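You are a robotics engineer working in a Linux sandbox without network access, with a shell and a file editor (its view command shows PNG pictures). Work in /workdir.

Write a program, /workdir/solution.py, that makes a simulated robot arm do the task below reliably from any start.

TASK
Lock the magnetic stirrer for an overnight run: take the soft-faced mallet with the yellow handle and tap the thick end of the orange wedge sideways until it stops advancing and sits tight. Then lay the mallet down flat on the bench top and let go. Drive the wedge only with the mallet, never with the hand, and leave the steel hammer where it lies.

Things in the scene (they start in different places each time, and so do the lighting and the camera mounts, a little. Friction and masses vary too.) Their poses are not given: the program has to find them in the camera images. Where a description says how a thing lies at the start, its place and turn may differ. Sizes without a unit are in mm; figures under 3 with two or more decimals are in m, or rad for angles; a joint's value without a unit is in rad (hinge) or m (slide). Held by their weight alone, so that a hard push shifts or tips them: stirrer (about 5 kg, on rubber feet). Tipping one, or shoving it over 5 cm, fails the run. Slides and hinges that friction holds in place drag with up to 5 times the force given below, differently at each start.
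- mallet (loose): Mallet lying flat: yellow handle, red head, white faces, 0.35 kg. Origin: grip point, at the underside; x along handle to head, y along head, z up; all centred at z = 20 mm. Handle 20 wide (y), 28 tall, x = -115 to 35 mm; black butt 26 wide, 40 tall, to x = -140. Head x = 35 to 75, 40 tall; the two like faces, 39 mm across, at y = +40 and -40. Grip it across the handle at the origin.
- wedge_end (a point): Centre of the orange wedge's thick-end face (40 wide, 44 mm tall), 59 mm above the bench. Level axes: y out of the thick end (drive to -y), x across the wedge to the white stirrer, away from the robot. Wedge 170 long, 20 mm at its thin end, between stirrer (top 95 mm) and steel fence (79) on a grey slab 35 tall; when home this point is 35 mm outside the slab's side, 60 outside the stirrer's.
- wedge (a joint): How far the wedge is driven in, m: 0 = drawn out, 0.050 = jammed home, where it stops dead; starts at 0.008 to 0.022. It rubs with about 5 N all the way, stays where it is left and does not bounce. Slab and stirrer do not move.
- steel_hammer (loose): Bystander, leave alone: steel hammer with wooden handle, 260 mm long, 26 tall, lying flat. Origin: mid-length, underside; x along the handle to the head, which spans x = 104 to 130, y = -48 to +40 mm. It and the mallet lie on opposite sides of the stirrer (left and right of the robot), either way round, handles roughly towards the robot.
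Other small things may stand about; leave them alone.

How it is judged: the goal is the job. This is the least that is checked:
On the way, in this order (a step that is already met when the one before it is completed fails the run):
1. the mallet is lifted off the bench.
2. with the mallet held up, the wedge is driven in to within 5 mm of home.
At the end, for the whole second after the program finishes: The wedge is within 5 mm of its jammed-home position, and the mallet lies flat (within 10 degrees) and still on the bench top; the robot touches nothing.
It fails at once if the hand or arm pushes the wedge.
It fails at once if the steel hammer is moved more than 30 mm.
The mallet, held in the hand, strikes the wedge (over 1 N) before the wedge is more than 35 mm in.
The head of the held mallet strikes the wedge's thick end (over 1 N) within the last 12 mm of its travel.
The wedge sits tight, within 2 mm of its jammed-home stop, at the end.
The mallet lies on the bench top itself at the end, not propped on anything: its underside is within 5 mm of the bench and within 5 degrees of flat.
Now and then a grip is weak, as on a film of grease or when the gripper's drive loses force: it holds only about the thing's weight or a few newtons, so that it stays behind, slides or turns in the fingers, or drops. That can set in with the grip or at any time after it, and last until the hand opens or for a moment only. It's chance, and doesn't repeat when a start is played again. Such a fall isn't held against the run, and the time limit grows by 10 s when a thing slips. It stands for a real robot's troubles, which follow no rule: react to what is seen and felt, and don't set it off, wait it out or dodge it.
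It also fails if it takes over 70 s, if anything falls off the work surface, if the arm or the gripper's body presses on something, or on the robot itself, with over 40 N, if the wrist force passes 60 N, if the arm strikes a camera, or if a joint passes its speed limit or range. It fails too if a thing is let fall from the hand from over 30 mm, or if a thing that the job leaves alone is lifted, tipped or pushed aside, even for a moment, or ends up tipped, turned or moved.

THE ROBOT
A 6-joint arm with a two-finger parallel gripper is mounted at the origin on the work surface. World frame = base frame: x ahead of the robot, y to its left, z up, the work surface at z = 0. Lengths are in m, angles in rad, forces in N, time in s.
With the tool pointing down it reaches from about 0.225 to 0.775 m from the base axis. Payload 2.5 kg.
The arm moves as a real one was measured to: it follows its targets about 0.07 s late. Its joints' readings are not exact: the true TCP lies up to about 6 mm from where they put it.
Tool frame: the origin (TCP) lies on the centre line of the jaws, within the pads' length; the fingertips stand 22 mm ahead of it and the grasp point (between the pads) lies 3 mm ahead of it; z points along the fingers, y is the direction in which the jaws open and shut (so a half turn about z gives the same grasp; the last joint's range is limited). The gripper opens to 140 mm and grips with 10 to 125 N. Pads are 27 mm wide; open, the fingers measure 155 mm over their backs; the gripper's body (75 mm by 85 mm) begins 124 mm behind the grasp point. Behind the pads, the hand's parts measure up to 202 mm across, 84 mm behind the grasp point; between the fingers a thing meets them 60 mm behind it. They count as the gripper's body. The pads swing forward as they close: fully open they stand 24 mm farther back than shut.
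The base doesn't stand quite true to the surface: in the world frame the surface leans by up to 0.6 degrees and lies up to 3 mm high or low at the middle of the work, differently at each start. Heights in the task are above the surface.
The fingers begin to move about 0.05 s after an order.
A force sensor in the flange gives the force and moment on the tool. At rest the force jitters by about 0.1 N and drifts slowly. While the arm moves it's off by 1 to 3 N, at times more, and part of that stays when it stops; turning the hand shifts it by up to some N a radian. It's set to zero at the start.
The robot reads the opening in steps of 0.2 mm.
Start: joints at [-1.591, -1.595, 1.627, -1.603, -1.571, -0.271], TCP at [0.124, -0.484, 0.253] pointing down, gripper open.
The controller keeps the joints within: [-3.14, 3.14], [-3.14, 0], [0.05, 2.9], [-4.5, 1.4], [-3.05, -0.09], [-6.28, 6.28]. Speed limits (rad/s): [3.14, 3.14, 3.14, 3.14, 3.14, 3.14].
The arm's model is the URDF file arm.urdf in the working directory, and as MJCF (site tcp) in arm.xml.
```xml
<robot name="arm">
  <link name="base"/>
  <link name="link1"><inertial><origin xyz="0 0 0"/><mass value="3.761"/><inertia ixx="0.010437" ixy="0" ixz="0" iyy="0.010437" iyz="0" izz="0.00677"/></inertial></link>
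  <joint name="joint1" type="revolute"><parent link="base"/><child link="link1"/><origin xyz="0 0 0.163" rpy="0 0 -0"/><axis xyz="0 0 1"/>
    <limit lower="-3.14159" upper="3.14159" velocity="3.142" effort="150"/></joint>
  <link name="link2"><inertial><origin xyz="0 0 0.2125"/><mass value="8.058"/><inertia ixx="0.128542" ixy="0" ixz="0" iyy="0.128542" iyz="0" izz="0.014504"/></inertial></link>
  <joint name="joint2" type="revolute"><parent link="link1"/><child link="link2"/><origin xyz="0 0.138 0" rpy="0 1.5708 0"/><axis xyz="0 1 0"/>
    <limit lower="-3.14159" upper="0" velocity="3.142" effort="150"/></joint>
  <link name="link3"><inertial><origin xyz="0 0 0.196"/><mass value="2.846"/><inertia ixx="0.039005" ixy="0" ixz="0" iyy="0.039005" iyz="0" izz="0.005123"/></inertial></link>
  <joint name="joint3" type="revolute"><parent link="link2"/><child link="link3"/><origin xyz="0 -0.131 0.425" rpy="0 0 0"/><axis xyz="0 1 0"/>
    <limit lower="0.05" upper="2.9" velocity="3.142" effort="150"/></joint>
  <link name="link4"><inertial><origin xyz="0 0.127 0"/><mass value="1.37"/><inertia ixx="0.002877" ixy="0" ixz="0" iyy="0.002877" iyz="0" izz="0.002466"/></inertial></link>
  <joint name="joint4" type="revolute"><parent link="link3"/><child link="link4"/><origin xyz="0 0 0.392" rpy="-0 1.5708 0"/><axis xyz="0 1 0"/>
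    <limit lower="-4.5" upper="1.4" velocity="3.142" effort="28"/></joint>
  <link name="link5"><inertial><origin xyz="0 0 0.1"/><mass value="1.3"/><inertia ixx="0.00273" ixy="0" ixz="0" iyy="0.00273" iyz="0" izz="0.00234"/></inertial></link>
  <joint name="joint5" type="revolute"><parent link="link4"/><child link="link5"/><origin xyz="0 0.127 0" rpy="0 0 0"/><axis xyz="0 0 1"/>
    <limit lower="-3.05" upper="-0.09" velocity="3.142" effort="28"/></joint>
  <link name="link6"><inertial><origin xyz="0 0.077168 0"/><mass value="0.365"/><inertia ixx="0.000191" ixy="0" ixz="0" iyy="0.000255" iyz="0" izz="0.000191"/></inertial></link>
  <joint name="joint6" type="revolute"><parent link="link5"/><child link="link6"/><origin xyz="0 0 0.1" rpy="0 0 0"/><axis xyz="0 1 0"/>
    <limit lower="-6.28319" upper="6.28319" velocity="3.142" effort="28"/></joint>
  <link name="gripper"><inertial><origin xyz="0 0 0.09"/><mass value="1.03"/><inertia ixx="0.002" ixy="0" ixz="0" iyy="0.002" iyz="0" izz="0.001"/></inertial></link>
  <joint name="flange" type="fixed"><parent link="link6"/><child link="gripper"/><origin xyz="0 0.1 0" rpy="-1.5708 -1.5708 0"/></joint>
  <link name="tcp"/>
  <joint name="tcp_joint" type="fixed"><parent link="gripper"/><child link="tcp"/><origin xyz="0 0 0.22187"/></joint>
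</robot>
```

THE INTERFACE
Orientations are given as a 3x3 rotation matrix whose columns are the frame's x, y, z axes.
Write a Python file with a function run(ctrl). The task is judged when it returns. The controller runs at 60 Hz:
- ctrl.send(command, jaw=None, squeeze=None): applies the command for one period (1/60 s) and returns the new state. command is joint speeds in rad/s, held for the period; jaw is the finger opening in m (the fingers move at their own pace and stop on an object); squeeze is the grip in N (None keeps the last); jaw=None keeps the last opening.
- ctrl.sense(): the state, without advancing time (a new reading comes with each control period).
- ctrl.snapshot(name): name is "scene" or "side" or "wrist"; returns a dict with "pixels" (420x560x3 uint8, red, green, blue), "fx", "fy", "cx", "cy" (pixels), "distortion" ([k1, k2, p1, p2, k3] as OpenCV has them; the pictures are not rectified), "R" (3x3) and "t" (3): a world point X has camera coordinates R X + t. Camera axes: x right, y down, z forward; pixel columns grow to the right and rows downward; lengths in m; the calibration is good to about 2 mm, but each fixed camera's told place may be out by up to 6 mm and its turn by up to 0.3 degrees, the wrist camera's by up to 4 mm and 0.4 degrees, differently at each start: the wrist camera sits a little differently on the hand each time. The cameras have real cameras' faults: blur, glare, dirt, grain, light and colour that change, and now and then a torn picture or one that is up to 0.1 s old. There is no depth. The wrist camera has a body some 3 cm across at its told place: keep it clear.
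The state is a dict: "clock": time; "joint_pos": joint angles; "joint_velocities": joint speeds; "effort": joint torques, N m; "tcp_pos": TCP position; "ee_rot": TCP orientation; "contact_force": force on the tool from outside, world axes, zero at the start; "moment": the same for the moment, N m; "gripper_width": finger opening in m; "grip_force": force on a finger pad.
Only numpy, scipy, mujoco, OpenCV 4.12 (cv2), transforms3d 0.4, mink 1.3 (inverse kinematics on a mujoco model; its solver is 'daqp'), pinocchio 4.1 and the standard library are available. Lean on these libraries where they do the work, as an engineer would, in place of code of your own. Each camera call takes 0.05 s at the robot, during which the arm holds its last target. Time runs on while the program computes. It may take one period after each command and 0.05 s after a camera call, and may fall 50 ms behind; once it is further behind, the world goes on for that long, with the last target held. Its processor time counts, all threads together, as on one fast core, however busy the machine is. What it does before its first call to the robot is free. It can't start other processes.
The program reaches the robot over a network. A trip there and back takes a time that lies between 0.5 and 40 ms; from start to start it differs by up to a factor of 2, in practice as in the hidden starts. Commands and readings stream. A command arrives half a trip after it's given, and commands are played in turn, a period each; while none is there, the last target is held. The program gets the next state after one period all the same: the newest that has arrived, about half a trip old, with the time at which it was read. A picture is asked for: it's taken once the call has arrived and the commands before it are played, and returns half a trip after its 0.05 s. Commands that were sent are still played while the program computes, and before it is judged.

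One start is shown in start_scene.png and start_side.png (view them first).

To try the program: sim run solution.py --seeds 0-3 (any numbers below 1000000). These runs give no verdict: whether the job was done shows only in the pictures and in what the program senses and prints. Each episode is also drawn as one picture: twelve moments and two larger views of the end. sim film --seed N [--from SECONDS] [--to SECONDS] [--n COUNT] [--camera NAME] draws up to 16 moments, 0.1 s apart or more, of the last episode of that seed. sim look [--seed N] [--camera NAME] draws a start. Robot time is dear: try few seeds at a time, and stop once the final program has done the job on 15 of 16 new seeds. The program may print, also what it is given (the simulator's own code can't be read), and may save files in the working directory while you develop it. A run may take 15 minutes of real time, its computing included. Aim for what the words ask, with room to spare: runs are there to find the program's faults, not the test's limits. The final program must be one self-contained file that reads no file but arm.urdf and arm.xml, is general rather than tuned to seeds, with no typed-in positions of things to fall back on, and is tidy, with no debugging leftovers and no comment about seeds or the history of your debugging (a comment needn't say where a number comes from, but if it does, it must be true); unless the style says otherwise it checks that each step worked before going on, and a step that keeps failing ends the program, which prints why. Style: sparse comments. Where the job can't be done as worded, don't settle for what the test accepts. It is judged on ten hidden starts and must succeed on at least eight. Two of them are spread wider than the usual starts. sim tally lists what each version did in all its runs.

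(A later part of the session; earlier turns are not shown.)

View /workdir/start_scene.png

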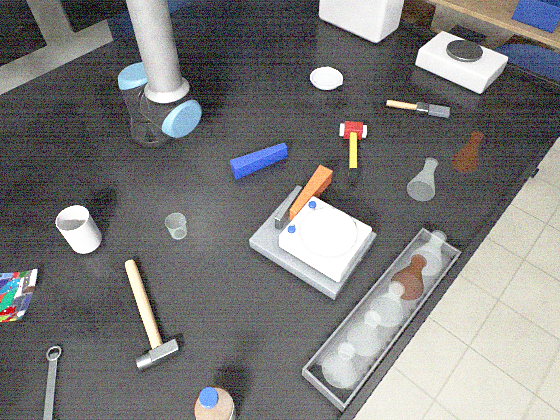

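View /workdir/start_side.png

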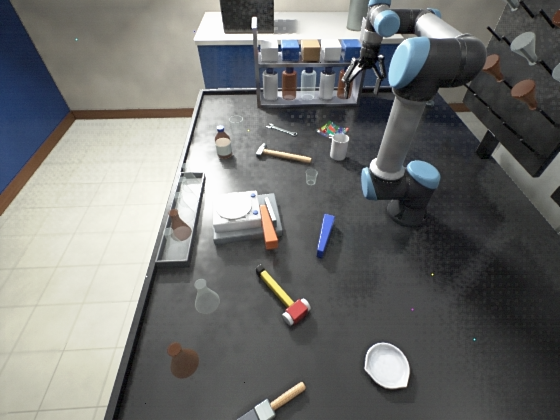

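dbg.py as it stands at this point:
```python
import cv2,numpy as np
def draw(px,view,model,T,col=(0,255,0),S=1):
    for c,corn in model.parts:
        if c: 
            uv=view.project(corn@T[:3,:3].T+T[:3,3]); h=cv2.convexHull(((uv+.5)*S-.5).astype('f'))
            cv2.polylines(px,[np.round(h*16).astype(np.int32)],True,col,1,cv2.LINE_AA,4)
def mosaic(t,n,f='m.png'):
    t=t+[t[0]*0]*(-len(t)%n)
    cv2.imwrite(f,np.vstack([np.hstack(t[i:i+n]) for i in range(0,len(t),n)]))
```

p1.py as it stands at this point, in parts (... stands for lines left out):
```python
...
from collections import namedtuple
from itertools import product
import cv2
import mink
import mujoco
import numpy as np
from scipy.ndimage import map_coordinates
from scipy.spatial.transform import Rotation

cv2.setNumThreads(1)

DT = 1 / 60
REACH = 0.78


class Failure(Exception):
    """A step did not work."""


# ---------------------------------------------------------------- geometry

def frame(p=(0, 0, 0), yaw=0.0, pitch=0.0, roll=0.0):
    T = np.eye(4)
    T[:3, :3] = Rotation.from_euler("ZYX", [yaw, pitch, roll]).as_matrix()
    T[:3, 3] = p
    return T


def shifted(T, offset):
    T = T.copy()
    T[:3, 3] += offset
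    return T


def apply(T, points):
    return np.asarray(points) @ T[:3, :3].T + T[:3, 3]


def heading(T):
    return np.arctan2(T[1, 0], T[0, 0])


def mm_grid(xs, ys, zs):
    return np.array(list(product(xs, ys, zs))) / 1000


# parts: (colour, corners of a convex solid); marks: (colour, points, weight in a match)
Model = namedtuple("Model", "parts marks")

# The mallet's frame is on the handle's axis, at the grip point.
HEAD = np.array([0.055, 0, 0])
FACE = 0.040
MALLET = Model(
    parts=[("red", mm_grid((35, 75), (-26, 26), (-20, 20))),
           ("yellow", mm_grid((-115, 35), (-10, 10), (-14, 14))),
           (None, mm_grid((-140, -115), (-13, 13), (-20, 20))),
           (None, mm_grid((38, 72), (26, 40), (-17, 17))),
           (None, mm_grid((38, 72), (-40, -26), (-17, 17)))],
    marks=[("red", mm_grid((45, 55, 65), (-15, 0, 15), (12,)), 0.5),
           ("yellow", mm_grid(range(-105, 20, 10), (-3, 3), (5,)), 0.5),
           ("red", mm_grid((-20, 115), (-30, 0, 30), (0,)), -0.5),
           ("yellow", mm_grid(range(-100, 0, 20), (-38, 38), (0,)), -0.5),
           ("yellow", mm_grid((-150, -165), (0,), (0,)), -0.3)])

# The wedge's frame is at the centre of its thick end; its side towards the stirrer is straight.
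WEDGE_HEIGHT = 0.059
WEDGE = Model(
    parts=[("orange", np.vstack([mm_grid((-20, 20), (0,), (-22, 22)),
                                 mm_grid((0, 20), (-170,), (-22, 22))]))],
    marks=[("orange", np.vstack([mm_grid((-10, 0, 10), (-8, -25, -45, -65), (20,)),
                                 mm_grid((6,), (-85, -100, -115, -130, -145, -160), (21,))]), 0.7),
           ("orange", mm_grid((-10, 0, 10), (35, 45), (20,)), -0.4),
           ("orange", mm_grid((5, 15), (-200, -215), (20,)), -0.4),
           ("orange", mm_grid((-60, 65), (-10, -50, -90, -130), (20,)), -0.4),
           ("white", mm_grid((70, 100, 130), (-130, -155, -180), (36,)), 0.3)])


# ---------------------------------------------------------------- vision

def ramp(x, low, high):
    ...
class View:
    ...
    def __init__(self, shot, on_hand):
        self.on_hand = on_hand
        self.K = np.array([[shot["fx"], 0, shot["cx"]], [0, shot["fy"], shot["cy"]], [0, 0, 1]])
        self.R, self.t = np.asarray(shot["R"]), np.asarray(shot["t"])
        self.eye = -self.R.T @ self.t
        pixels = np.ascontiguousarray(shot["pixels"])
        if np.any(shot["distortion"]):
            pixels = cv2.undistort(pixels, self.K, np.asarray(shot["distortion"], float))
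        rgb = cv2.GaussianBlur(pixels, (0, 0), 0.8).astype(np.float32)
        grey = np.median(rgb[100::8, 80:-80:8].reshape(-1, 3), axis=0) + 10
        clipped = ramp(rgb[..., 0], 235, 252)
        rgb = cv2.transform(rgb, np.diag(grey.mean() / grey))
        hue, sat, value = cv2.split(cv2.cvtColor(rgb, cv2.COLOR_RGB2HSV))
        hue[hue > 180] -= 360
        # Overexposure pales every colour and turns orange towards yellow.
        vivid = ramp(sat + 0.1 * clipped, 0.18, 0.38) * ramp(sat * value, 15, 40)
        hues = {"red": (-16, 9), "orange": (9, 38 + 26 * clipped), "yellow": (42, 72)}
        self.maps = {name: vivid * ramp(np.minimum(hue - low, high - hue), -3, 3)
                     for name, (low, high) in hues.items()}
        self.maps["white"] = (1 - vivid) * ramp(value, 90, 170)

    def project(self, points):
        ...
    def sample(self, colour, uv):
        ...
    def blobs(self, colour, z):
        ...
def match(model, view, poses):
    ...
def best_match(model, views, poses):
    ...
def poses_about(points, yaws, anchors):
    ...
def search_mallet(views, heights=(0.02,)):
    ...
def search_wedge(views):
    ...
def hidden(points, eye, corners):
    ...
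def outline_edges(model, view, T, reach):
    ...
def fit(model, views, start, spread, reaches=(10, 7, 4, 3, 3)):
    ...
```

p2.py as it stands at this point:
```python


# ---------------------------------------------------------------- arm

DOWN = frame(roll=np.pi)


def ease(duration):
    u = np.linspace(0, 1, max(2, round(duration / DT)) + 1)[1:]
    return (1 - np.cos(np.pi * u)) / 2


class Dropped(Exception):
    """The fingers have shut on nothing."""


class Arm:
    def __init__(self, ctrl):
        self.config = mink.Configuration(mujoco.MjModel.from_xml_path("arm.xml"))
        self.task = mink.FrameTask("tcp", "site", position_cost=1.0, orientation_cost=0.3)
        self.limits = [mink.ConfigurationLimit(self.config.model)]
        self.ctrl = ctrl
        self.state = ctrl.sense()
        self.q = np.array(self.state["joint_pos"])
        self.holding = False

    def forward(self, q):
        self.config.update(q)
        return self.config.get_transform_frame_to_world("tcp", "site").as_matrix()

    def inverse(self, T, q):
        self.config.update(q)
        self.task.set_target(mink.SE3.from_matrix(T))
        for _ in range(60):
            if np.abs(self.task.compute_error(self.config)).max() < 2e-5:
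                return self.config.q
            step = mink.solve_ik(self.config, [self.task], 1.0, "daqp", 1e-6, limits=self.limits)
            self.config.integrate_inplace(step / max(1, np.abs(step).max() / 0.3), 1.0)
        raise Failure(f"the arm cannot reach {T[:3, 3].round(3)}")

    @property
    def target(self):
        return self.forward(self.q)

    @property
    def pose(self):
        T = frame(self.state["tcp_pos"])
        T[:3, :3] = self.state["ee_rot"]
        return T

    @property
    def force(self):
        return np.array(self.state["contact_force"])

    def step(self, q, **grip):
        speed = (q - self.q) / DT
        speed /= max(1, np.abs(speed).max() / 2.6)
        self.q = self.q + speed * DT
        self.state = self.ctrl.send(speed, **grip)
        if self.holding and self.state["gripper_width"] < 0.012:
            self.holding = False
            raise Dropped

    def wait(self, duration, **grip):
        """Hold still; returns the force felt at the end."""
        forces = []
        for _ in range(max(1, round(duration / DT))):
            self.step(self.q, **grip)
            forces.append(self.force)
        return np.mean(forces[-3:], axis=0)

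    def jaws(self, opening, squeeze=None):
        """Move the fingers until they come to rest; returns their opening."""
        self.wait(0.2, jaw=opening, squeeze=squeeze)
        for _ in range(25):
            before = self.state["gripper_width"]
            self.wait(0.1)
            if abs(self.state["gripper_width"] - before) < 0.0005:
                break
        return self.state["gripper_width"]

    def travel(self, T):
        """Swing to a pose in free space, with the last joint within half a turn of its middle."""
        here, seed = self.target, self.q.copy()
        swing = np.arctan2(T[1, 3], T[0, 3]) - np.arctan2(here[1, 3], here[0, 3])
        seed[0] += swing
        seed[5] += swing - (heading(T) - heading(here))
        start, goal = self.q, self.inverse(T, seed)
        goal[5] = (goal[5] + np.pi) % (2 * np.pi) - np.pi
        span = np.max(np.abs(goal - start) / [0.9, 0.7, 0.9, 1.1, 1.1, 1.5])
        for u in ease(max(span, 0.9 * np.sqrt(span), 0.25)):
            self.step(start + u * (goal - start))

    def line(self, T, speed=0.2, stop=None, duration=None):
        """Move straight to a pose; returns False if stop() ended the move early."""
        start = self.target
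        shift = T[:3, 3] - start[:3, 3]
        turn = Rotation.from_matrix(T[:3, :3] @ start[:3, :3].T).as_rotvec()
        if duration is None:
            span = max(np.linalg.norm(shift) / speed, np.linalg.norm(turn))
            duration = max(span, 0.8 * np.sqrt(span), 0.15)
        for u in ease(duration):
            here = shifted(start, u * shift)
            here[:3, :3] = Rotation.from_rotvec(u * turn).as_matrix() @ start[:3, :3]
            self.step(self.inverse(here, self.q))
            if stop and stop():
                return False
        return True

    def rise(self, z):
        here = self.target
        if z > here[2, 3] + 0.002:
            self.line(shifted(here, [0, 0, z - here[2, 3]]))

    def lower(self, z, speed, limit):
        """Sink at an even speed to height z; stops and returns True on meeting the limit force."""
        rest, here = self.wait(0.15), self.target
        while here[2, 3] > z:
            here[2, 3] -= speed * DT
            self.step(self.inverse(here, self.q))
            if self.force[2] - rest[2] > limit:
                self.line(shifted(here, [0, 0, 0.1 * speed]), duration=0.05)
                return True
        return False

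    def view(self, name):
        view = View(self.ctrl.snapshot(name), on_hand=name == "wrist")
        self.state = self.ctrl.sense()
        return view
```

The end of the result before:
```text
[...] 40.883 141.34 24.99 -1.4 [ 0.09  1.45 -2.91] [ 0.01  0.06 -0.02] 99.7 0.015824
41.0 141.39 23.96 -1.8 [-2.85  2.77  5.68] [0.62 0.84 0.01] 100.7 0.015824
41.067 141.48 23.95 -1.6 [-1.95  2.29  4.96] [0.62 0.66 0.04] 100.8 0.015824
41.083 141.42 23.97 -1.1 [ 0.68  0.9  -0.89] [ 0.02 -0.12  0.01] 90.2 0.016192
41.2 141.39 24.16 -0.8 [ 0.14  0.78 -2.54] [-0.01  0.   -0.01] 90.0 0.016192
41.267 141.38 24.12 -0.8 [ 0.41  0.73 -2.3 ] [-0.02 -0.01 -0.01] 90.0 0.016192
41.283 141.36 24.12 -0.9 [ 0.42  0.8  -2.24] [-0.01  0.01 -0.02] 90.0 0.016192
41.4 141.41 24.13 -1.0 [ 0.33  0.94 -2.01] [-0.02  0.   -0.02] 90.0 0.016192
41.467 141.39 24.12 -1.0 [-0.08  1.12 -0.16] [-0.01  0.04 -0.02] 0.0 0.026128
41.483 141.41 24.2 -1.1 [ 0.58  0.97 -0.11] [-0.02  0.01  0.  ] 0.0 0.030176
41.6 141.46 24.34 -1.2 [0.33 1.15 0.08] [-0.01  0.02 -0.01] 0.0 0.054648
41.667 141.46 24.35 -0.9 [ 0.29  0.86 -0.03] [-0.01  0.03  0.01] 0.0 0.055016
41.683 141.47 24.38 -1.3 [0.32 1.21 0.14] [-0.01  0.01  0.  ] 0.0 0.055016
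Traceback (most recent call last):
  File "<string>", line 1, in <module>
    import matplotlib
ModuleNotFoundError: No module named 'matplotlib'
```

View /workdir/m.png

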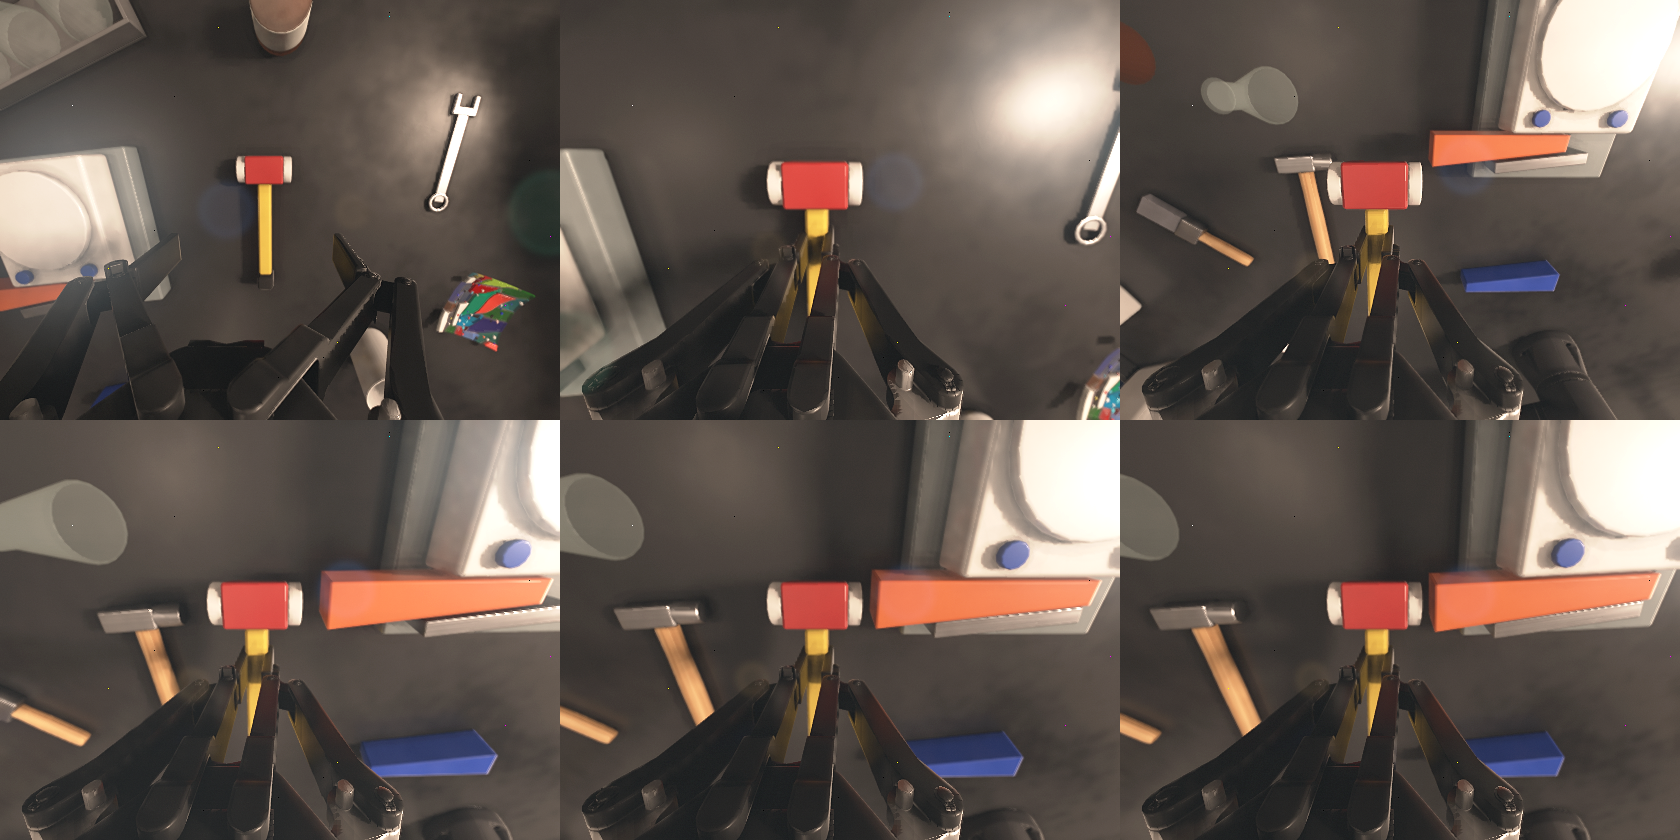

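```bash
cd /workdir; sed -i 's/"yellow": (42, 72)}/"yellow": (42, 72),\n                "blue": (-165, -110)}/' p1.py; cat > t4.py <<'E'
from p1 import *; from dbg import *; import pickle,glob
np.set_printoptions(precision=4,suppress=True,linewidth=200)
S,I=pickle.load(open(sorted(glob.glob('d/log*'))[0],'rb'))
V=[View(x[1],x[0]=='wrist') for x in I]
W0=frame((.58,.155,.056),-.29)
for ids in ([2],[7],[8],[7,8],[2,7,8]):
    W,q=fit(WEDGE,[V[i] for i in ids],W0,[.02,.02,.02,.005,.005,.1]); print(ids,W[:3,3],heading(W),q)
for i in (3,4):
    M,q=fit(MALLET,[V[i]],frame((.535,-.306,.02),-.4),[.02,.02,.03,.005,.005,.1]); print(M[:3,3],q)
W,q=fit(WEDGE,[V[7],V[8]],W0,[.02,.02,.02,.005,.005,.1]); 
def knob(v,W,z):
    P=[apply(np.linalg.inv(W),p) for p in v.blobs('blue',W[2,3]+z)]
    return [p[:2] for p in P if .02<p[0]<.08]
for z in (.025,.03,.035,.04):
    print(z,[knob(V[i],W,z) for i in (2,7,8)])
for i in range(8,39):
    W,q=fit(WEDGE,[V[i]],W,[.002,.01,1e-4,1e-4,1e-4,.01]); print(i,W[:3,3],round(heading(W),4),round(q[0],2),knob(V[i],W,.033))
t=[]
for i in (8,22):
    W,q=fit(WEDGE,[V[i]],W0 if i==8 else W0@frame((0,-.03,0)),[.004,.01,1e-4,1e-4,1e-4,.01])
    px=cv2.resize(I[i][1]['pixels'][:,:,::-1],None,fx=3,fy=3,interpolation=2); draw(px,V[i],WEDGE,W,S=3); t.append(px[300:750,550:])
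mosaic(t,1)
E
python t4.py
```

View /workdir/m.png

```text
[2] [0.5805 0.1564 0.0504] -0.28406647308048444 [np.float64(1.0)]
[7] [0.5817 0.1544 0.0545] -0.3046915266988324 [np.float64(0.94)]
[8] [0.5799 0.1558 0.0539] -0.28948082454900814 [np.float64(0.5)]
[7, 8] [0.5801 0.1553 0.0533] -0.2920199355204611 [np.float64(0.96), np.float64(0.5285714285714286)]
[2, 7, 8] [0.5805 0.1553 0.0535] -0.29220474949490094 [np.float64(1.0), np.float64(0.96), np.float64(0.5142857142857142)]
[ 0.5349 -0.3052  0.0114] [np.float64(0.9848484848484849)]
[ 0.5353 -0.3073  0.0125] [np.float64(0.88)]
0.025 [[array([ 0.0415, -0.1226]), array([ 0.0418, -0.214 ])], [array([ 0.0418, -0.1278]), array([ 0.0413, -0.2191])], [array([ 0.0408, -0.1312])]]
0.03 [[array([ 0.041 , -0.1234]), array([ 0.0413, -0.2136])], [array([ 0.0421, -0.1249]), array([ 0.0417, -0.2148])], [array([ 0.0416, -0.1264])]]
0.035 [[array([ 0.0406, -0.1242]), array([ 0.0409, -0.2132])], [array([ 0.0425, -0.1221]), array([ 0.0421, -0.2104])], [array([ 0.0424, -0.1216])]]
0.04 [[array([ 0.0402, -0.1249]), array([ 0.0405, -0.2129])], [array([ 0.0429, -0.1193]), array([ 0.0425, -0.2061])], [array([ 0.0432, -0.1168])]]
8 [0.5798 0.1554 0.0533] -0.2897 0.53 [array([ 0.0421, -0.1236])]
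9 [0.5792 0.1529 0.0533] -0.2886 0.7 [array([ 0.0417, -0.121 ])]
10 [0.5774 0.1475 0.0533] -0.2893 0.7 [array([ 0.0421, -0.115 ])]
11 [0.5758 0.1418 0.0533] -0.2889 0.69 [array([ 0.0419, -0.109 ])]
12 [0.5741 0.136  0.0533] -0.2883 0.69 [array([ 0.0419, -0.103 ])]
13 [0.5737 0.1343 0.0533] -0.288 0.64 [array([ 0.0417, -0.1014])]
14 [0.5732 0.133  0.0533] -0.2877 0.69 [array([ 0.0417, -0.1   ])]
15 [0.5727 0.1314 0.0533] -0.2871 0.66 [array([ 0.0417, -0.0983])]
16 [0.5722 0.1301 0.0533] -0.2862 0.67 [array([ 0.0416, -0.0969])]
17 [0.5718 0.1286 0.0534] -0.2855 0.66 [array([ 0.0417, -0.0953])]
18 [0.5714 0.1273 0.0534] -0.2852 0.67 [array([ 0.0415, -0.0939])]
19 [0.5709 0.1261 0.0534] -0.2843 0.67 [array([ 0.0417, -0.0925])]
20 [0.5703 0.1243 0.0534] -0.2834 0.64 [array([ 0.0417, -0.0907])]
21 [0.57   0.1233 0.0534] -0.2831 0.63 [array([ 0.0417, -0.0896])]
22 [0.57   0.1232 0.0534] -0.2837 0.61 [array([ 0.0417, -0.0894])]
23 [0.5692 0.1217 0.0534] -0.2796 0.67 [array([ 0.0417, -0.0894])]
24 [0.5686 0.1205 0.0534] -0.2763 0.64 [array([ 0.0417, -0.0896])]
25 [0.568  0.1192 0.0534] -0.2732 0.61 [array([ 0.0417, -0.0896])]
26 [0.5675 0.1179 0.0534] -0.2708 0.66 [array([ 0.0416, -0.0896])]
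27 [0.5667 0.1166 0.0534] -0.2678 0.63 [array([ 0.0418, -0.0896])]
28 [0.5661 0.1152 0.0534] -0.2638 0.61 [array([ 0.0417, -0.0896])]
29 [0.5654 0.1139 0.0534] -0.2605 0.67 [array([ 0.0418, -0.0895])]
30 [0.5649 0.1126 0.0534] -0.258 0.66 [array([ 0.0417, -0.0894])]
31 [0.5643 0.1112 0.0534] -0.2547 0.59 [array([ 0.0417, -0.0896])]
32 [0.5636 0.1097 0.0534] -0.2516 0.54 [array([ 0.0418, -0.0894])]
33 [0.563  0.1084 0.0534] -0.2492 0.6 [array([ 0.0419, -0.0895])]
34 [0.5624 0.1071 0.0534] -0.2457 0.63 [array([ 0.042 , -0.0896])]
35 [0.5616 0.1054 0.0534] -0.2416 0.6 [array([ 0.042 , -0.0894])]
36 [0.561  0.1041 0.0534] -0.2387 0.66 [array([ 0.0421, -0.0895])]
37 [0.5604 0.1028 0.0534] -0.2354 0.66 [array([ 0.042 , -0.0896])]
38 [0.56   0.1014 0.0534] -0.2323 0.64 [array([ 0.0418, -0.0898])]
```

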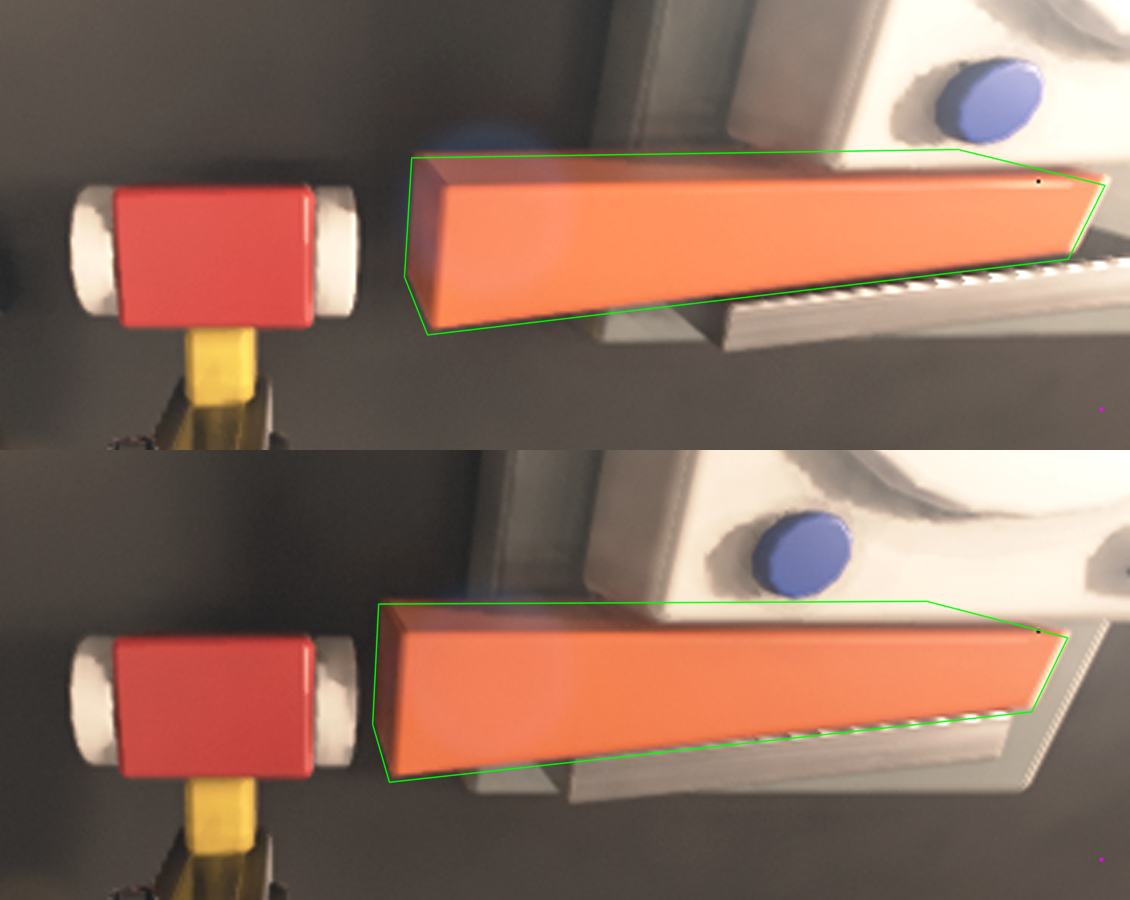

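```bash
cd /workdir; python - <<'E'
s=open('p1.py').read()
s=s.replace('''    parts=[("red", mm_grid((35, 75), (-26, 26), (-20, 20))),''','''    parts=[("red", mm_grid((35, 75), (-27, 27), (-20, 20))),''').replace('(26, 40)','(27, 40)').replace('(-40, -26)','(-40, -27)')
s=s.replace('''# The wedge's frame''','''MALLET_HEAD = Model([part for part in MALLET.parts if part[0] != "yellow"], [])

# The wedge's frame''').replace('''(0,)), -0.3)])

MALLET_HEAD''','''(0,)), -0.3)])
MALLET_HEAD''')
s=s.replace('''(-170,), (-22, 22))]))],''','''(-170,), (-22, 22))])),
           (None, mm_grid((21, 170), (-250, -70), (-24, 26)))],''')
s=s.replace('''(36,)), 0.3)])
''','''(36,)), 0.3)])
# The stirrer's nearer blue knob in the wedge's frame with the wedge home, measured from pictures.
KNOB = np.array([0.042, -0.090, 0.033])
LEAST_TRAVEL, MOST_TRAVEL = 0.028, 0.042
''')
s=s.replace('''# parts: (colour, corners of a convex solid); marks: (colour, points, weight in a match)''','''# parts: (colour, corners of a convex solid), with no colour if it only hides others
# marks: (colour, points, their weight in a match)''')
s=s.replace('''def apply(''','''def at_height(T, z):
    return shifted(T, [0, 0, z - T[2, 3]])


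def apply(''').replace('''def mm_grid''','''def pitch_of(T):
    return np.arctan2(-T[2, 0], np.hypot(T[0, 0], T[1, 0]))


def mm_grid''')
s=s.replace('''class Failure(Exception):
    """A step did not work."""
''','''class Failure(Exception):
    """The job cannot go on."""


class Setback(Exception):
    """A step went wrong, and is worth another try with a fresh grip."""
''')
s+='''

def travel_left(view, wedge):
    """How far the wedge is from home, judged against the stirrer's knob; None if that is not seen."""
    for p in view.blobs("blue", wedge[2, 3] + KNOB[2]):
        x, y, _ = apply(np.linalg.inv(wedge), p) - KNOB
        if abs(x) < 0.005 and -0.008 < -y < MOST_TRAVEL + 0.008:
            return -y
    return None
'''
open('p1.py','w').write(s)
s=open('p2.py').read()
s=s.replace('''class Dropped(Exception):
    """The fingers have shut on nothing."""


''','')
s=s.replace('''            raise Dropped
''','''            for share in np.linspace(0.9, 0, 8):
                self.step(self.q + share * speed * DT)
            raise Setback("the mallet fell out of the hand")
''')
s=s.replace('''        here = self.target
        if z > here[2, 3] + 0.002:
            self.line(shifted(here, [0, 0, z - here[2, 3]]))
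''','''        here = self.target
        if z > here[2, 3] + 0.002:
            self.line(at_height(here, z))

    def descend(self, T):
        """Move down to a pose; backs away and returns False if something is in the way."""
        rest = self.force
        if self.line(T, speed=0.16, stop=lambda: self.force[2] - rest[2] > 12):
            return True
        self.line(shifted(self.pose, [0, 0, 0.008]), duration=0.1)
        return False
''').replace('''rest, here = self.wait(0.15), self.target''','''rest, here = self.wait(0.2), self.target''')
open('p2.py','w').write(s)
E
cat > p3.py <<'E'


# ---------------------------------------------------------------- the job

CLEAR = 0.19        # TCP height for carrying
GRIP_RISE = 0.010   # TCP above the handle's axis, which keeps the fingertips off the bench
OPENING = 0.052
SQUEEZE = 100
SETTLE = 0.25       # for the arm's lag and a picture's age
BACKSWING = 0.016
STRIKE_TILT = 0.2   # the butt is held up, clear of things on the bench
STRIKE_RISE = 0.005
HARDEST = 42

ON_BENCH = (0.02, 0.02, 0.012, 0.005, 0.01, 0.1)
ANYHOW = (0.02, 0.02, 0.02, 0.05, 0.2, 0.1)
IN_HAND = (0.01, 0.004, 0.01, 0.01, 0.03, 0.02)
TRACKED = (0.002, 0.01, 1e-4, 1e-4, 1e-4, 0.01)


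class Job:
    def __init__(self, ctrl):
        self.arm = Arm(ctrl)
        self.wedge = None       # pose in the world
        self.mallet = None      # pose in the world, when last seen lying
        self.rest = None        # where the mallet lay at the start, so a free place for it
        self.disturbed = False  # the mallet may lie propped on something
        self.held = None        # the mallet's pose in the tool frame, as gripped
        self.head = None        # its head in the tool frame, as last seen
        self.left = None        # the wedge's way to home
        self.shoved = 0.0       # how far the stirrer has given way
        self.tight = False

    def look(self, *cameras):
        self.arm.wait(SETTLE)
        return [self.arm.view(name) for name in cameras]

    def survey(self):
        """Find the wedge and the mallet, from the fixed cameras and from above."""
        fixed = [self.arm.view("scene"), self.arm.view("side")]
        for bearing in (0, 0.6, -0.6):
            self.arm.travel(frame(yaw=bearing) @ frame((0.45, 0, 0.28)) @ DOWN)
            views = self.look("wrist") + fixed
            if self.wedge is None:
                self.wedge = recognise(WEDGE, views, *search_wedge(views), ON_BENCH)
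            if self.mallet is None:
                self.mallet = recognise(MALLET, views, *search_mallet(views), ON_BENCH)
            if self.wedge is not None and self.mallet is not None:
                return
            fixed = [self.arm.view("scene"), self.arm.view("side")]
        raise Failure(f"cannot find the {'wedge' if self.wedge is None else 'mallet'}")

    def find_mallet_again(self):
        arm = self.arm
        arm.rise(0.26)
        arm.jaws(0.14)
        for bearing in (None, 0, 0.6, -0.6):
            if bearing is not None:
                arm.travel(frame(yaw=bearing) @ frame((0.4, 0, 0.28)) @ DOWN)
            views = self.look("wrist", "scene", "side")
            found = recognise(MALLET, views, *search_mallet(views, (0.02, 0.06, 0.115)), ANYHOW)
            if found is not None:
                self.mallet, self.disturbed = found, True
                return
        raise Failure("cannot find the mallet again")

    def sight_mallet(self):
        """Measure the lying mallet from straight above."""
        for _ in range(4):
            before = self.mallet
            hover = frame(before[:3, 3], heading(before)) @ DOWN
            self.arm.travel(at_height(hover, max(CLEAR, before[2, 3] + 0.15)))
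            views = self.look("wrist", "scene", "side") if self.disturbed else self.look("wrist")
            seen, shares = fit(MALLET, views, before, ANYHOW if self.disturbed else ON_BENCH)
            if shares[0] < 0.55:
                found, score = search_mallet(views, (before[2, 3],))
                self.mallet = found if score > 0.6 else before
                continue
            self.mallet = seen
            if np.linalg.norm(seen[:2, 3] - before[:2, 3]) < 0.02:
                return
        raise Setback("the mallet is not seen from above")

    def lies_flat(self):
        T = self.mallet
        return T[2, 2] > np.cos(np.radians(5)) and abs(T[2, 3] - self.rest[2, 3]) < 0.008

    def pick_up(self):
        arm = self.arm
        slope = pitch_of(self.mallet)
        lying = frame(self.mallet[:3, 3], heading(self.mallet), slope if abs(slope) > 0.09 else 0)
        if self.rest is None:
            self.rest = lying
        grip = lying @ frame((0, 0, GRIP_RISE)) @ DOWN
        arm.wait(DT, jaw=OPENING)
        if not arm.descend(shifted(grip, [0, 0, 0.008])):
            raise Setback("something is in the fingers' way")
        if arm.lower(grip[2, 3], 0.02, 4):
            arm.rise(arm.target[2, 3] + 0.006)
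        width = arm.jaws(0, SQUEEZE)
        if not 0.012 < width < 0.022:
            arm.jaws(OPENING)
            raise Setback(f"the fingers shut to {width * 1000:.0f} mm, so not across the handle")
        arm.holding = True
        self.held = np.linalg.inv(arm.pose) @ lying
        self.held[1, 3] = 0
        self.head = apply(self.held, HEAD)
        self.held[:3, 3] += self.check_grip(0.014) - apply(self.held, HEAD)
        arm.rise(grip[2, 3] + 0.025)
        arm.wait(SETTLE)
        self.check_grip()
        arm.rise(max(CLEAR, grip[2, 3] + 0.08))

    def check_grip(self, slack=0.008, view=None):
        """See that the mallet sits in the hand as it was gripped; returns where its head is."""
        arm = self.arm
        for _ in range(3):
            view = view or arm.view("wrist")
            start = shifted(self.held, self.head - apply(self.held, HEAD))
            seen, shares = fit(MALLET_HEAD, [view], arm.pose @ start, IN_HAND)
            head = apply(np.linalg.inv(arm.pose) @ seen, HEAD)
            log('grip', head, head - apply(self.held, HEAD), shares, arm.state["grip_force"], arm.state["gripper_width"])
            if arm.state["grip_force"] < SQUEEZE / 3:
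                raise Setback("the grip has gone weak")
            if shares[0] > 0.5 and np.linalg.norm(head - apply(self.held, HEAD)) < slack:
                self.head = head
                return head
            view = None
        raise Setback("the mallet has slipped in the fingers")

    def strike_pose(self, gap):
        """The tool pose that puts the mallet's face this far outside the wedge's thick end."""
        aim = frame(self.wedge[:3, 3], heading(self.wedge))
        return aim @ frame((0, FACE + gap, STRIKE_RISE), pitch=STRIKE_TILT) @ DOWN @ frame(-self.head)

    def line_up(self):
        """Measure the wedge from above, then bring the mallet down beside it."""
        arm = self.arm
        for _ in range(4):
            before = self.wedge
            arm.travel(at_height(self.strike_pose(0.03), CLEAR))
            above, = self.look("wrist")
            self.check_grip(view=above)
            seen, shares = fit(WEDGE, [above], before, ON_BENCH)
            log('above', seen[:3, 3], heading(seen), shares, travel_left(above, seen))
            if shares[0] < 0.55:
                found, score = search_wedge([above])
                self.wedge = found if score > 0.7 else before
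                continue
            self.wedge = seen
            if np.linalg.norm(seen[:2, 3] - before[:2, 3]) < 0.025:
                break
        else:
            raise Failure("the wedge is not seen from above")
        if not arm.descend(self.strike_pose(BACKSWING)):
            raise Setback("the mallet met something on its way down to the wedge")
        beside, = self.look("wrist")
        self.check_grip(view=beside)
        seen, shares = fit(WEDGE, [above, beside], self.wedge, ON_BENCH)
        self.wedge = frame(seen[:3, 3], heading(seen))
        log('beside', seen[:3, 3], heading(seen), shares, travel_left(above, seen), travel_left(beside, seen))
        readings = (travel_left(beside, seen), travel_left(above, seen), self.left, MOST_TRAVEL)
        self.left = next(r for r in readings if r is not None)
        arm.line(self.strike_pose(BACKSWING))

    def tap(self, bite, expected):
        """One quick blow, aimed a bite past the wedge's end; returns its peak force."""
        arm = self.arm
        outward, rest, forces = self.wedge[:3, 1], arm.wait(0.05), []

        def feel():
            forces.append((arm.force - rest) @ outward)

        arm.line(self.strike_pose(-bite), duration=0.15, stop=feel)
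        arm.line(self.strike_pose(BACKSWING - expected), duration=0.18, stop=feel)
        arm.wait(0.2)
        return max(forces)

    def follow_wedge(self, expected):
        """See what a blow did: how far the wedge's end moved, and its way left if that shows."""
        for _ in range(3):
            view = self.arm.view("wrist")
            self.check_grip(view=view)
            seen, shares = fit(WEDGE, [view], self.wedge @ frame((0, -expected, 0)), TRACKED)
            log('  wedge', shares)
            if shares[0] > 0.4:
                moved = (self.wedge[:3, 3] - seen[:3, 3]) @ self.wedge[:3, 1]
                self.wedge = seen
                return moved, travel_left(view, seen)
        raise Setback("the wedge is not seen beside the mallet")

    def drive_wedge(self):
        """Tap until two blows in a row bring the wedge no further in.

        A steady push can slide the whole stirrer, so the blows are quick, and the wedge's advance
        is measured against the stirrer.
        """
        give, idle = 0.001, 0
        for count in range(1, 41):
            stride = np.clip(self.left - 0.002, 0.002, 0.006)
            expected = np.clip(self.left, 0, stride)
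            force = self.tap(give + stride, expected)
            moved, left = self.follow_wedge(expected)
            log(count, 'bite', give + stride, 'F', force, 'moved', moved, 'left', left, 'shoved', self.shoved, self.arm.state['clock'])
            if left is None:
                left = self.left - moved
                stopped = left < -0.002
            else:
                self.shoved += moved - (self.left - left)
                stopped = self.left - left < 0.0004
            self.left = left
            idle = idle + 1 if stopped and force > 10 else 0
            if idle >= (2 if left < 0.003 else 4):
                if left > 0.006:
                    raise Failure(f"the wedge sticks {left * 1000:.0f} mm short of home")
                self.tight = True
                print(f"wedge tight after {count} taps: {left * 1000:.1f} mm from home as seen, "
                      f"stirrer shifted {self.shoved * 1000:.0f} mm")
                return
            if self.shoved > 0.035:
                raise Failure("the stirrer slides away instead of the wedge going in")
            if force > HARDEST:
                give -= 0.001
            elif left > 0.002 or force <= 10:
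                give = min(give + 0.7 * (stride - moved), 0.007)
        raise Failure("the wedge does not come to a stop")

    def slipped_pose(self):
        """The mallet's pose in the tool frame after a slip, or None if it cannot be made out."""
        views = self.look("wrist", "scene", "side")
        hand = self.arm.pose
        slips = product(np.arange(-0.02, 0.061, 0.01), np.arange(-0.024, 0.01, 0.008), range(-20, 91, 10))
        poses = np.array([hand @ self.held @ frame((x, 0, z), pitch=np.radians(a)) for x, z, a in slips])
        start, score = best_match(MALLET, views, poses)
        seen, shares = fit(MALLET, views, start, (0.01, 0.002, 0.01, 0.01, 0.2, 0.02))
        log('slipped', score, shares, (np.linalg.inv(hand @ DOWN) @ seen)[:3, 3], pitch_of(np.linalg.inv(hand @ DOWN) @ seen))
        return np.linalg.inv(hand) @ seen if score > 0.5 and max(shares) > 0.35 else None

    def lay_down(self):
        """Put the mallet back in its place, feeling for the bench, and let go."""
        arm = self.arm
        goal = self.rest @ np.linalg.inv(self.held)
        if np.linalg.norm(arm.target[:2, 3] - goal[:2, 3]) > 0.02:
            arm.rise(CLEAR)
            arm.travel(at_height(goal, CLEAR))
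        arm.wait(SETTLE)
        try:
            self.check_grip()
            margin, speed = 0.012, 0.015
        except Setback:
            if not arm.holding:
                raise
            slipped, margin, speed = self.slipped_pose(), CLEAR, 0.03
            if slipped is not None:
                droop = pitch_of(DOWN @ slipped)
                hanging = self.rest @ frame(pitch=droop - np.clip(droop, -0.4, 0.4))
                goal = hanging @ np.linalg.inv(slipped)
                lowest = min(apply(hanging, corners)[:, 2].min() for _, corners in MALLET.parts)
                margin = self.rest[2, 3] - 0.02 - lowest + 0.025
        arm.descend(at_height(goal, min(goal[2, 3] + margin, arm.target[2, 3])))
        floor = min(goal[2, 3], self.rest[2, 3] + GRIP_RISE) - 0.012
        touched = arm.lower(floor, speed, 5)
        log('touch', touched, arm.target[2, 3], goal[2, 3])
        if arm.target[2, 3] > self.rest[2, 3] + GRIP_RISE + 0.004:
            # One end touches first: a loose grip lets the mallet swing flat.
            arm.loosen()
            touched = arm.lower(floor, speed, 9)
            log('touch2', touched, arm.target[2, 3], arm.state['grip_force'])
        if not touched:
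            raise Failure("the bench is not felt under the mallet")
        arm.holding = False
        arm.jaws(OPENING)
        arm.rise(CLEAR - 0.05)
        arm.wait(DT, jaw=0.14)
        arm.rise(CLEAR)
        self.mallet, self.disturbed = self.rest, True

    def recover(self):
        """Get the hand free and learn where the mallet is."""
        if self.arm.holding:
            try:
                self.lay_down()
                return
            except Setback as setback:
                print(f"{setback}")
        self.arm.jaws(OPENING)
        self.find_mallet_again()

    def run(self):
        self.survey()
        for _ in range(5):
            try:
                self.sight_mallet()
                if self.tight and self.lies_flat():
                    return
                self.pick_up()
                if not self.tight:
                    self.line_up()
                    self.drive_wedge()
                self.lay_down()
                self.sight_mallet()
                log('final', self.mallet[:3, 3] - self.rest[:3, 3], self.mallet[2, :3])
                if self.lies_flat():
                    return
                print("the mallet does not lie flat")
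            except Setback as setback:
                print(f"{setback}, at {self.arm.state['clock']:.0f} s")
                self.recover()
        raise Failure("too many setbacks")


def run(ctrl):
    job = Job(ctrl)
    try:
        job.run()
        print("done: the wedge is tight and the mallet lies flat")
    except Failure as failure:
        print(f"stopped: {failure}")
        if job.arm.holding:
            try:
                job.lay_down()
            except (Failure, Setback) as trouble:
                print(f"the mallet could not be put back: {trouble}")
E
python - <<'E'
s=open('p1.py').read()
s=s.replace('''def travel_left''','''def recognise(model, views, guess, score, spread):
    """The fitted pose of a search's result, or None if the pictures do not bear it out."""
    if score < 0.5:
        return None
    T, shares = fit(model, views, guess, spread)
    log('rec', score, shares, T[:3, 3], heading(T), pitch_of(T))
    return T if max(shares) > 0.55 else None


def travel_left''')
open('p1.py','w').write(s)
s=open('p2.py').read()
s=s.replace('''    def travel(''','''    def loosen(self):
        """Open the fingers little by little until they only just hold."""
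        opening = self.state["gripper_width"]
        while self.state["grip_force"] > 20 and opening < 0.03:
            opening += 0.0004
            self.wait(0.1, jaw=opening)

    def travel(''')
open('p2.py','w').write(s)
E
cat >> log.py <<'E'

def log(*a):
    print(*[x if isinstance(x,(str,int,bool)) or x is None else np.round(np.array(x,float),4).tolist() for x in a])
E
cat > mk.sh <<'E'
cat p1.py p2.py p3.py log.py > dev.py
cat p1.py p2.py p3.py | grep -v '^ *log(' > solution.py
E
sh mk.sh; sim run dev.py --seeds 103,110 || sim run dev.py --seeds 103
```

```text
seed 103: ran (22.24 s, 0.26 s of it while the program computed)
  peaks (forces smoothed over 0.04 s; joint_speed as a share of its limit): {'wrist_N': 16.66, 'joint_speed': 0.45}
  printed:
    rec 0.859 [1.0, 0.963, 0.4231] [0.4926, 0.0015, 0.0533] -0.2356 -0.0011
    rec 0.7334 [0.7193, 0.9815, 0.0] [0.3683, -0.3799, 0.0146] -1.2975 0.0003
    grip [0.057, 0.0035, 0.006] [0.0023, 0.0035, -0.0042] [0.8305] 98.0587 0.0162
    grip [0.057, 0.0036, 0.0044] [0.0, 0.0001, -0.0015] [0.8136] 97.6738 0.0162
    grip [0.0557, 0.0039, 0.0022] [-0.0012, 0.0004, -0.0038] [0.9322] 97.7693 0.0162
    above [0.4924, 0.0006, 0.0516] -0.2378 [1.0] 0.029
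    grip [0.0559, 0.0037, 0.0033] [-0.001, 0.0003, -0.0027] [0.8983] 97.7604 0.0162
    beside [0.4913, 0.0006, 0.0496] -0.2315 [1.0, 0.9375] 0.0302 0.0293
    grip [0.0559, 0.0038, 0.003] [-0.0011, 0.0003, -0.003] [0.8983] 98.2329 0.0162
      wedge [0.8958]
    1 bite 0.007 F 9.683 moved 0.0032 left 0.0261 shoved 0.0 9.85
    grip [0.0559, 0.0038, 0.0028] [-0.0011, 0.0003, -0.0032] [0.9153] 98.5445 0.0162
      wedge [0.9375]
    2 bite 0.009 F 14.3006 moved 0.0051 left 0.0219 shoved -0.0 10.5
    grip [0.0559, 0.0039, 0.0027] [-0.0011, 0.0004, -0.0033] [0.9153] 98.72 0.016
      wedge [0.8958]
    3 bite 0.0096 F 13.9157 moved 0.0058 left 0.0163 shoved 0.0009 11.15
    grip [0.0559, 0.0039, 0.0022] [-0.0011, 0.0004, -0.0038] [0.9153] 98.812 0.016
      wedge [0.9792]
    4 bite 0.0098 F 14.6386 moved 0.0059 left 0.0107 shoved 0.001 11.8
    grip [0.0559, 0.0039, 0.0022] [-0.001, 0.0004, -0.0038] [0.9153] 98.8664 0.016
      wedge [0.8333]
    5 bite 0.0098 F 13.4832 moved 0.0061 left 0.0047 shoved 0.0014 12.45
    grip [0.0559, 0.0039, 0.0021] [-0.0011, 0.0004, -0.0039] [0.9153] 98.8695 0.016
      wedge [0.8333]
    6 bite 0.0064 F 10.0152 moved 0.0031 left 0.0017 shoved 0.0015 13.1
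    grip [0.0558, 0.0039, 0.0022] [-0.0011, 0.0004, -0.0038] [0.9153] 99.0879 0.016
      wedge [0.8125]
    7 bite 0.0057 F 18.8763 moved 0.0014 left 0.0007 shoved 0.0015 13.75
    grip [0.0558, 0.004, 0.0019] [-0.0011, 0.0005, -0.0041] [0.9153] 99.3139 0.016
      wedge [0.8958]
    8 bite 0.0057 F 23.1122 moved 0.0014 left 0.0005 shoved 0.0019 14.4
    grip [0.0559, 0.004, 0.0019] [-0.0011, 0.0005, -0.0041] [0.9153] 99.432 0.016
      wedge [1.0]
    9 bite 0.0057 F 22.135 moved 0.0012 left 0.0006 shoved 0.0032 15.05
    wedge tight after 9 taps: 0.6 mm from home as seen, stirrer shifted 4 mm
    grip [0.0558, 0.0039, 0.0029] [-0.0011, 0.0004, -0.0031] [0.8983] 99.3629 0.016
    touch True 0.0217 0.0169
    final [-0.001, 0.0014, 0.0031] [0.0193, -0.0311, 0.9993]
    done: the wedge is tight and the mallet lies flat
seed 110: ran (23.04 s, 0.33 s of it while the program computed)
  peaks (forces smoothed over 0.04 s; joint_speed as a share of its limit): {'wrist_N': 14.16, 'joint_speed': 0.45}
  printed:
    rec 0.8832 [1.0, 0.1538, 1.0] [0.4431, 0.0966, 0.0606] 0.3722 -0.001
    rec 0.8911 [0.9375, 0.4783, 0.6667] [0.5962, 0.3372, 0.022] 0.9779 0.0002
    grip [0.0551, 0.0017, 0.0053] [0.0003, 0.0017, -0.0048] [0.9153] 98.7214 0.0156
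    grip [0.0554, 0.0018, 0.0046] [0.0003, 0.0001, -0.0007] [0.9831] 98.0221 0.0156
    grip [0.0559, 0.0019, 0.0044] [0.0008, 0.0001, -0.0009] [1.0] 97.9771 0.0156
    above [0.4449, 0.0908, 0.0498] 0.3726 [0.973] 0.0349
    grip [0.0555, 0.0019, 0.004] [0.0004, 0.0001, -0.0014] [0.9153] 97.9793 0.0156
    beside [0.4445, 0.095, 0.0554] 0.3701 [0.8649, 0.9592] 0.0353 0.0339
    grip [0.0555, 0.0019, 0.004] [0.0004, 0.0001, -0.0014] [0.9322] 98.3906 0.0156
      wedge [0.9787]
    1 bite 0.007 F 7.6151 moved 0.0037 left 0.0299 shoved 0.0 9.625
    grip [0.0555, 0.0019, 0.004] [0.0004, 0.0001, -0.0014] [0.9322] 98.6129 0.0156
      wedge [1.0]
    2 bite 0.0086 F 10.7986 moved 0.0052 left 0.0244 shoved -0.0003 10.275
    grip [0.0555, 0.0019, 0.0041] [0.0004, 0.0001, -0.0013] [0.9322] 98.7305 0.0156
      wedge [1.0]
    3 bite 0.0092 F 11.7508 moved 0.0056 left 0.0187 shoved -0.0006 10.9167
    grip [0.0555, 0.0019, 0.0038] [0.0004, 0.0001, -0.0015] [0.9322] 98.7949 0.0156
      wedge [1.0]
    4 bite 0.0094 F 12.0056 moved 0.0058 left 0.0129 shoved -0.0006 11.5667
    grip [0.0555, 0.0018, 0.0041] [0.0004, 0.0001, -0.0013] [0.9322] 98.8292 0.0156
      wedge [0.9792]
    5 bite 0.0096 F 11.877 moved 0.0059 left 0.0071 shoved -0.0006 12.2167
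    grip [0.0555, 0.0019, 0.0039] [0.0004, 0.0001, -0.0014] [0.9661] 98.8567 0.0156
      wedge [1.0]
    6 bite 0.0087 F 10.5083 moved 0.0051 left 0.0021 shoved -0.0005 12.8667
    grip [0.0555, 0.0019, 0.0038] [0.0004, 0.0001, -0.0015] [0.9322] 98.8554 0.0156
      wedge [1.0]
    7 bite 0.0056 F 9.1597 moved 0.0023 left -0.0002 shoved -0.0004 13.5083
    grip [0.0555, 0.0019, 0.0039] [0.0004, 0.0001, -0.0015] [0.9492] 98.8585 0.0156
      wedge [0.9583]
    8 bite 0.0054 F 9.7161 moved 0.0021 left -0.0024 shoved -0.0004 14.1583
    grip [0.0555, 0.0019, 0.004] [0.0004, 0.0001, -0.0014] [0.9153] 98.8589 0.0156
      wedge [0.9375]
    9 bite 0.0053 F 8.2394 moved 0.002 left -0.0048 shoved -0.0006 14.8083
    grip [0.0555, 0.0019, 0.0041] [0.0004, 0.0001, -0.0012] [0.9153] 99.0547 0.0156
      wedge [0.9792]
    10 bite 0.0053 F 20.5992 moved 0.0005 left -0.0042 shoved -0.0009 15.4583
    grip [0.0555, 0.0019, 0.0039] [0.0004, 0.0001, -0.0014] [0.9492] 99.2319 0.0156
      wedge [0.9792]
    11 bite 0.0053 F 21.9426 moved 0.0005 left -0.0043 shoved 0.0002 16.1083
    wedge tight after 11 taps: -4.3 mm from home as seen, stirrer shifted 1 mm
    grip [0.0559, 0.0018, 0.0047] [0.0008, 0.0001, -0.0006] [1.0] 99.244 0.0156
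    touch True 0.0304 0.0249
    final [-0.0011, -0.0, -0.0009] [0.0127, 0.0235, 0.9996]
    done: the wedge is tight and the mallet lies flat
seed 103 drawn, picture: /workdir/pics/film_4_103.png
seed 110 drawn, picture: /workdir/pics/film_4_110.png
2 run
```

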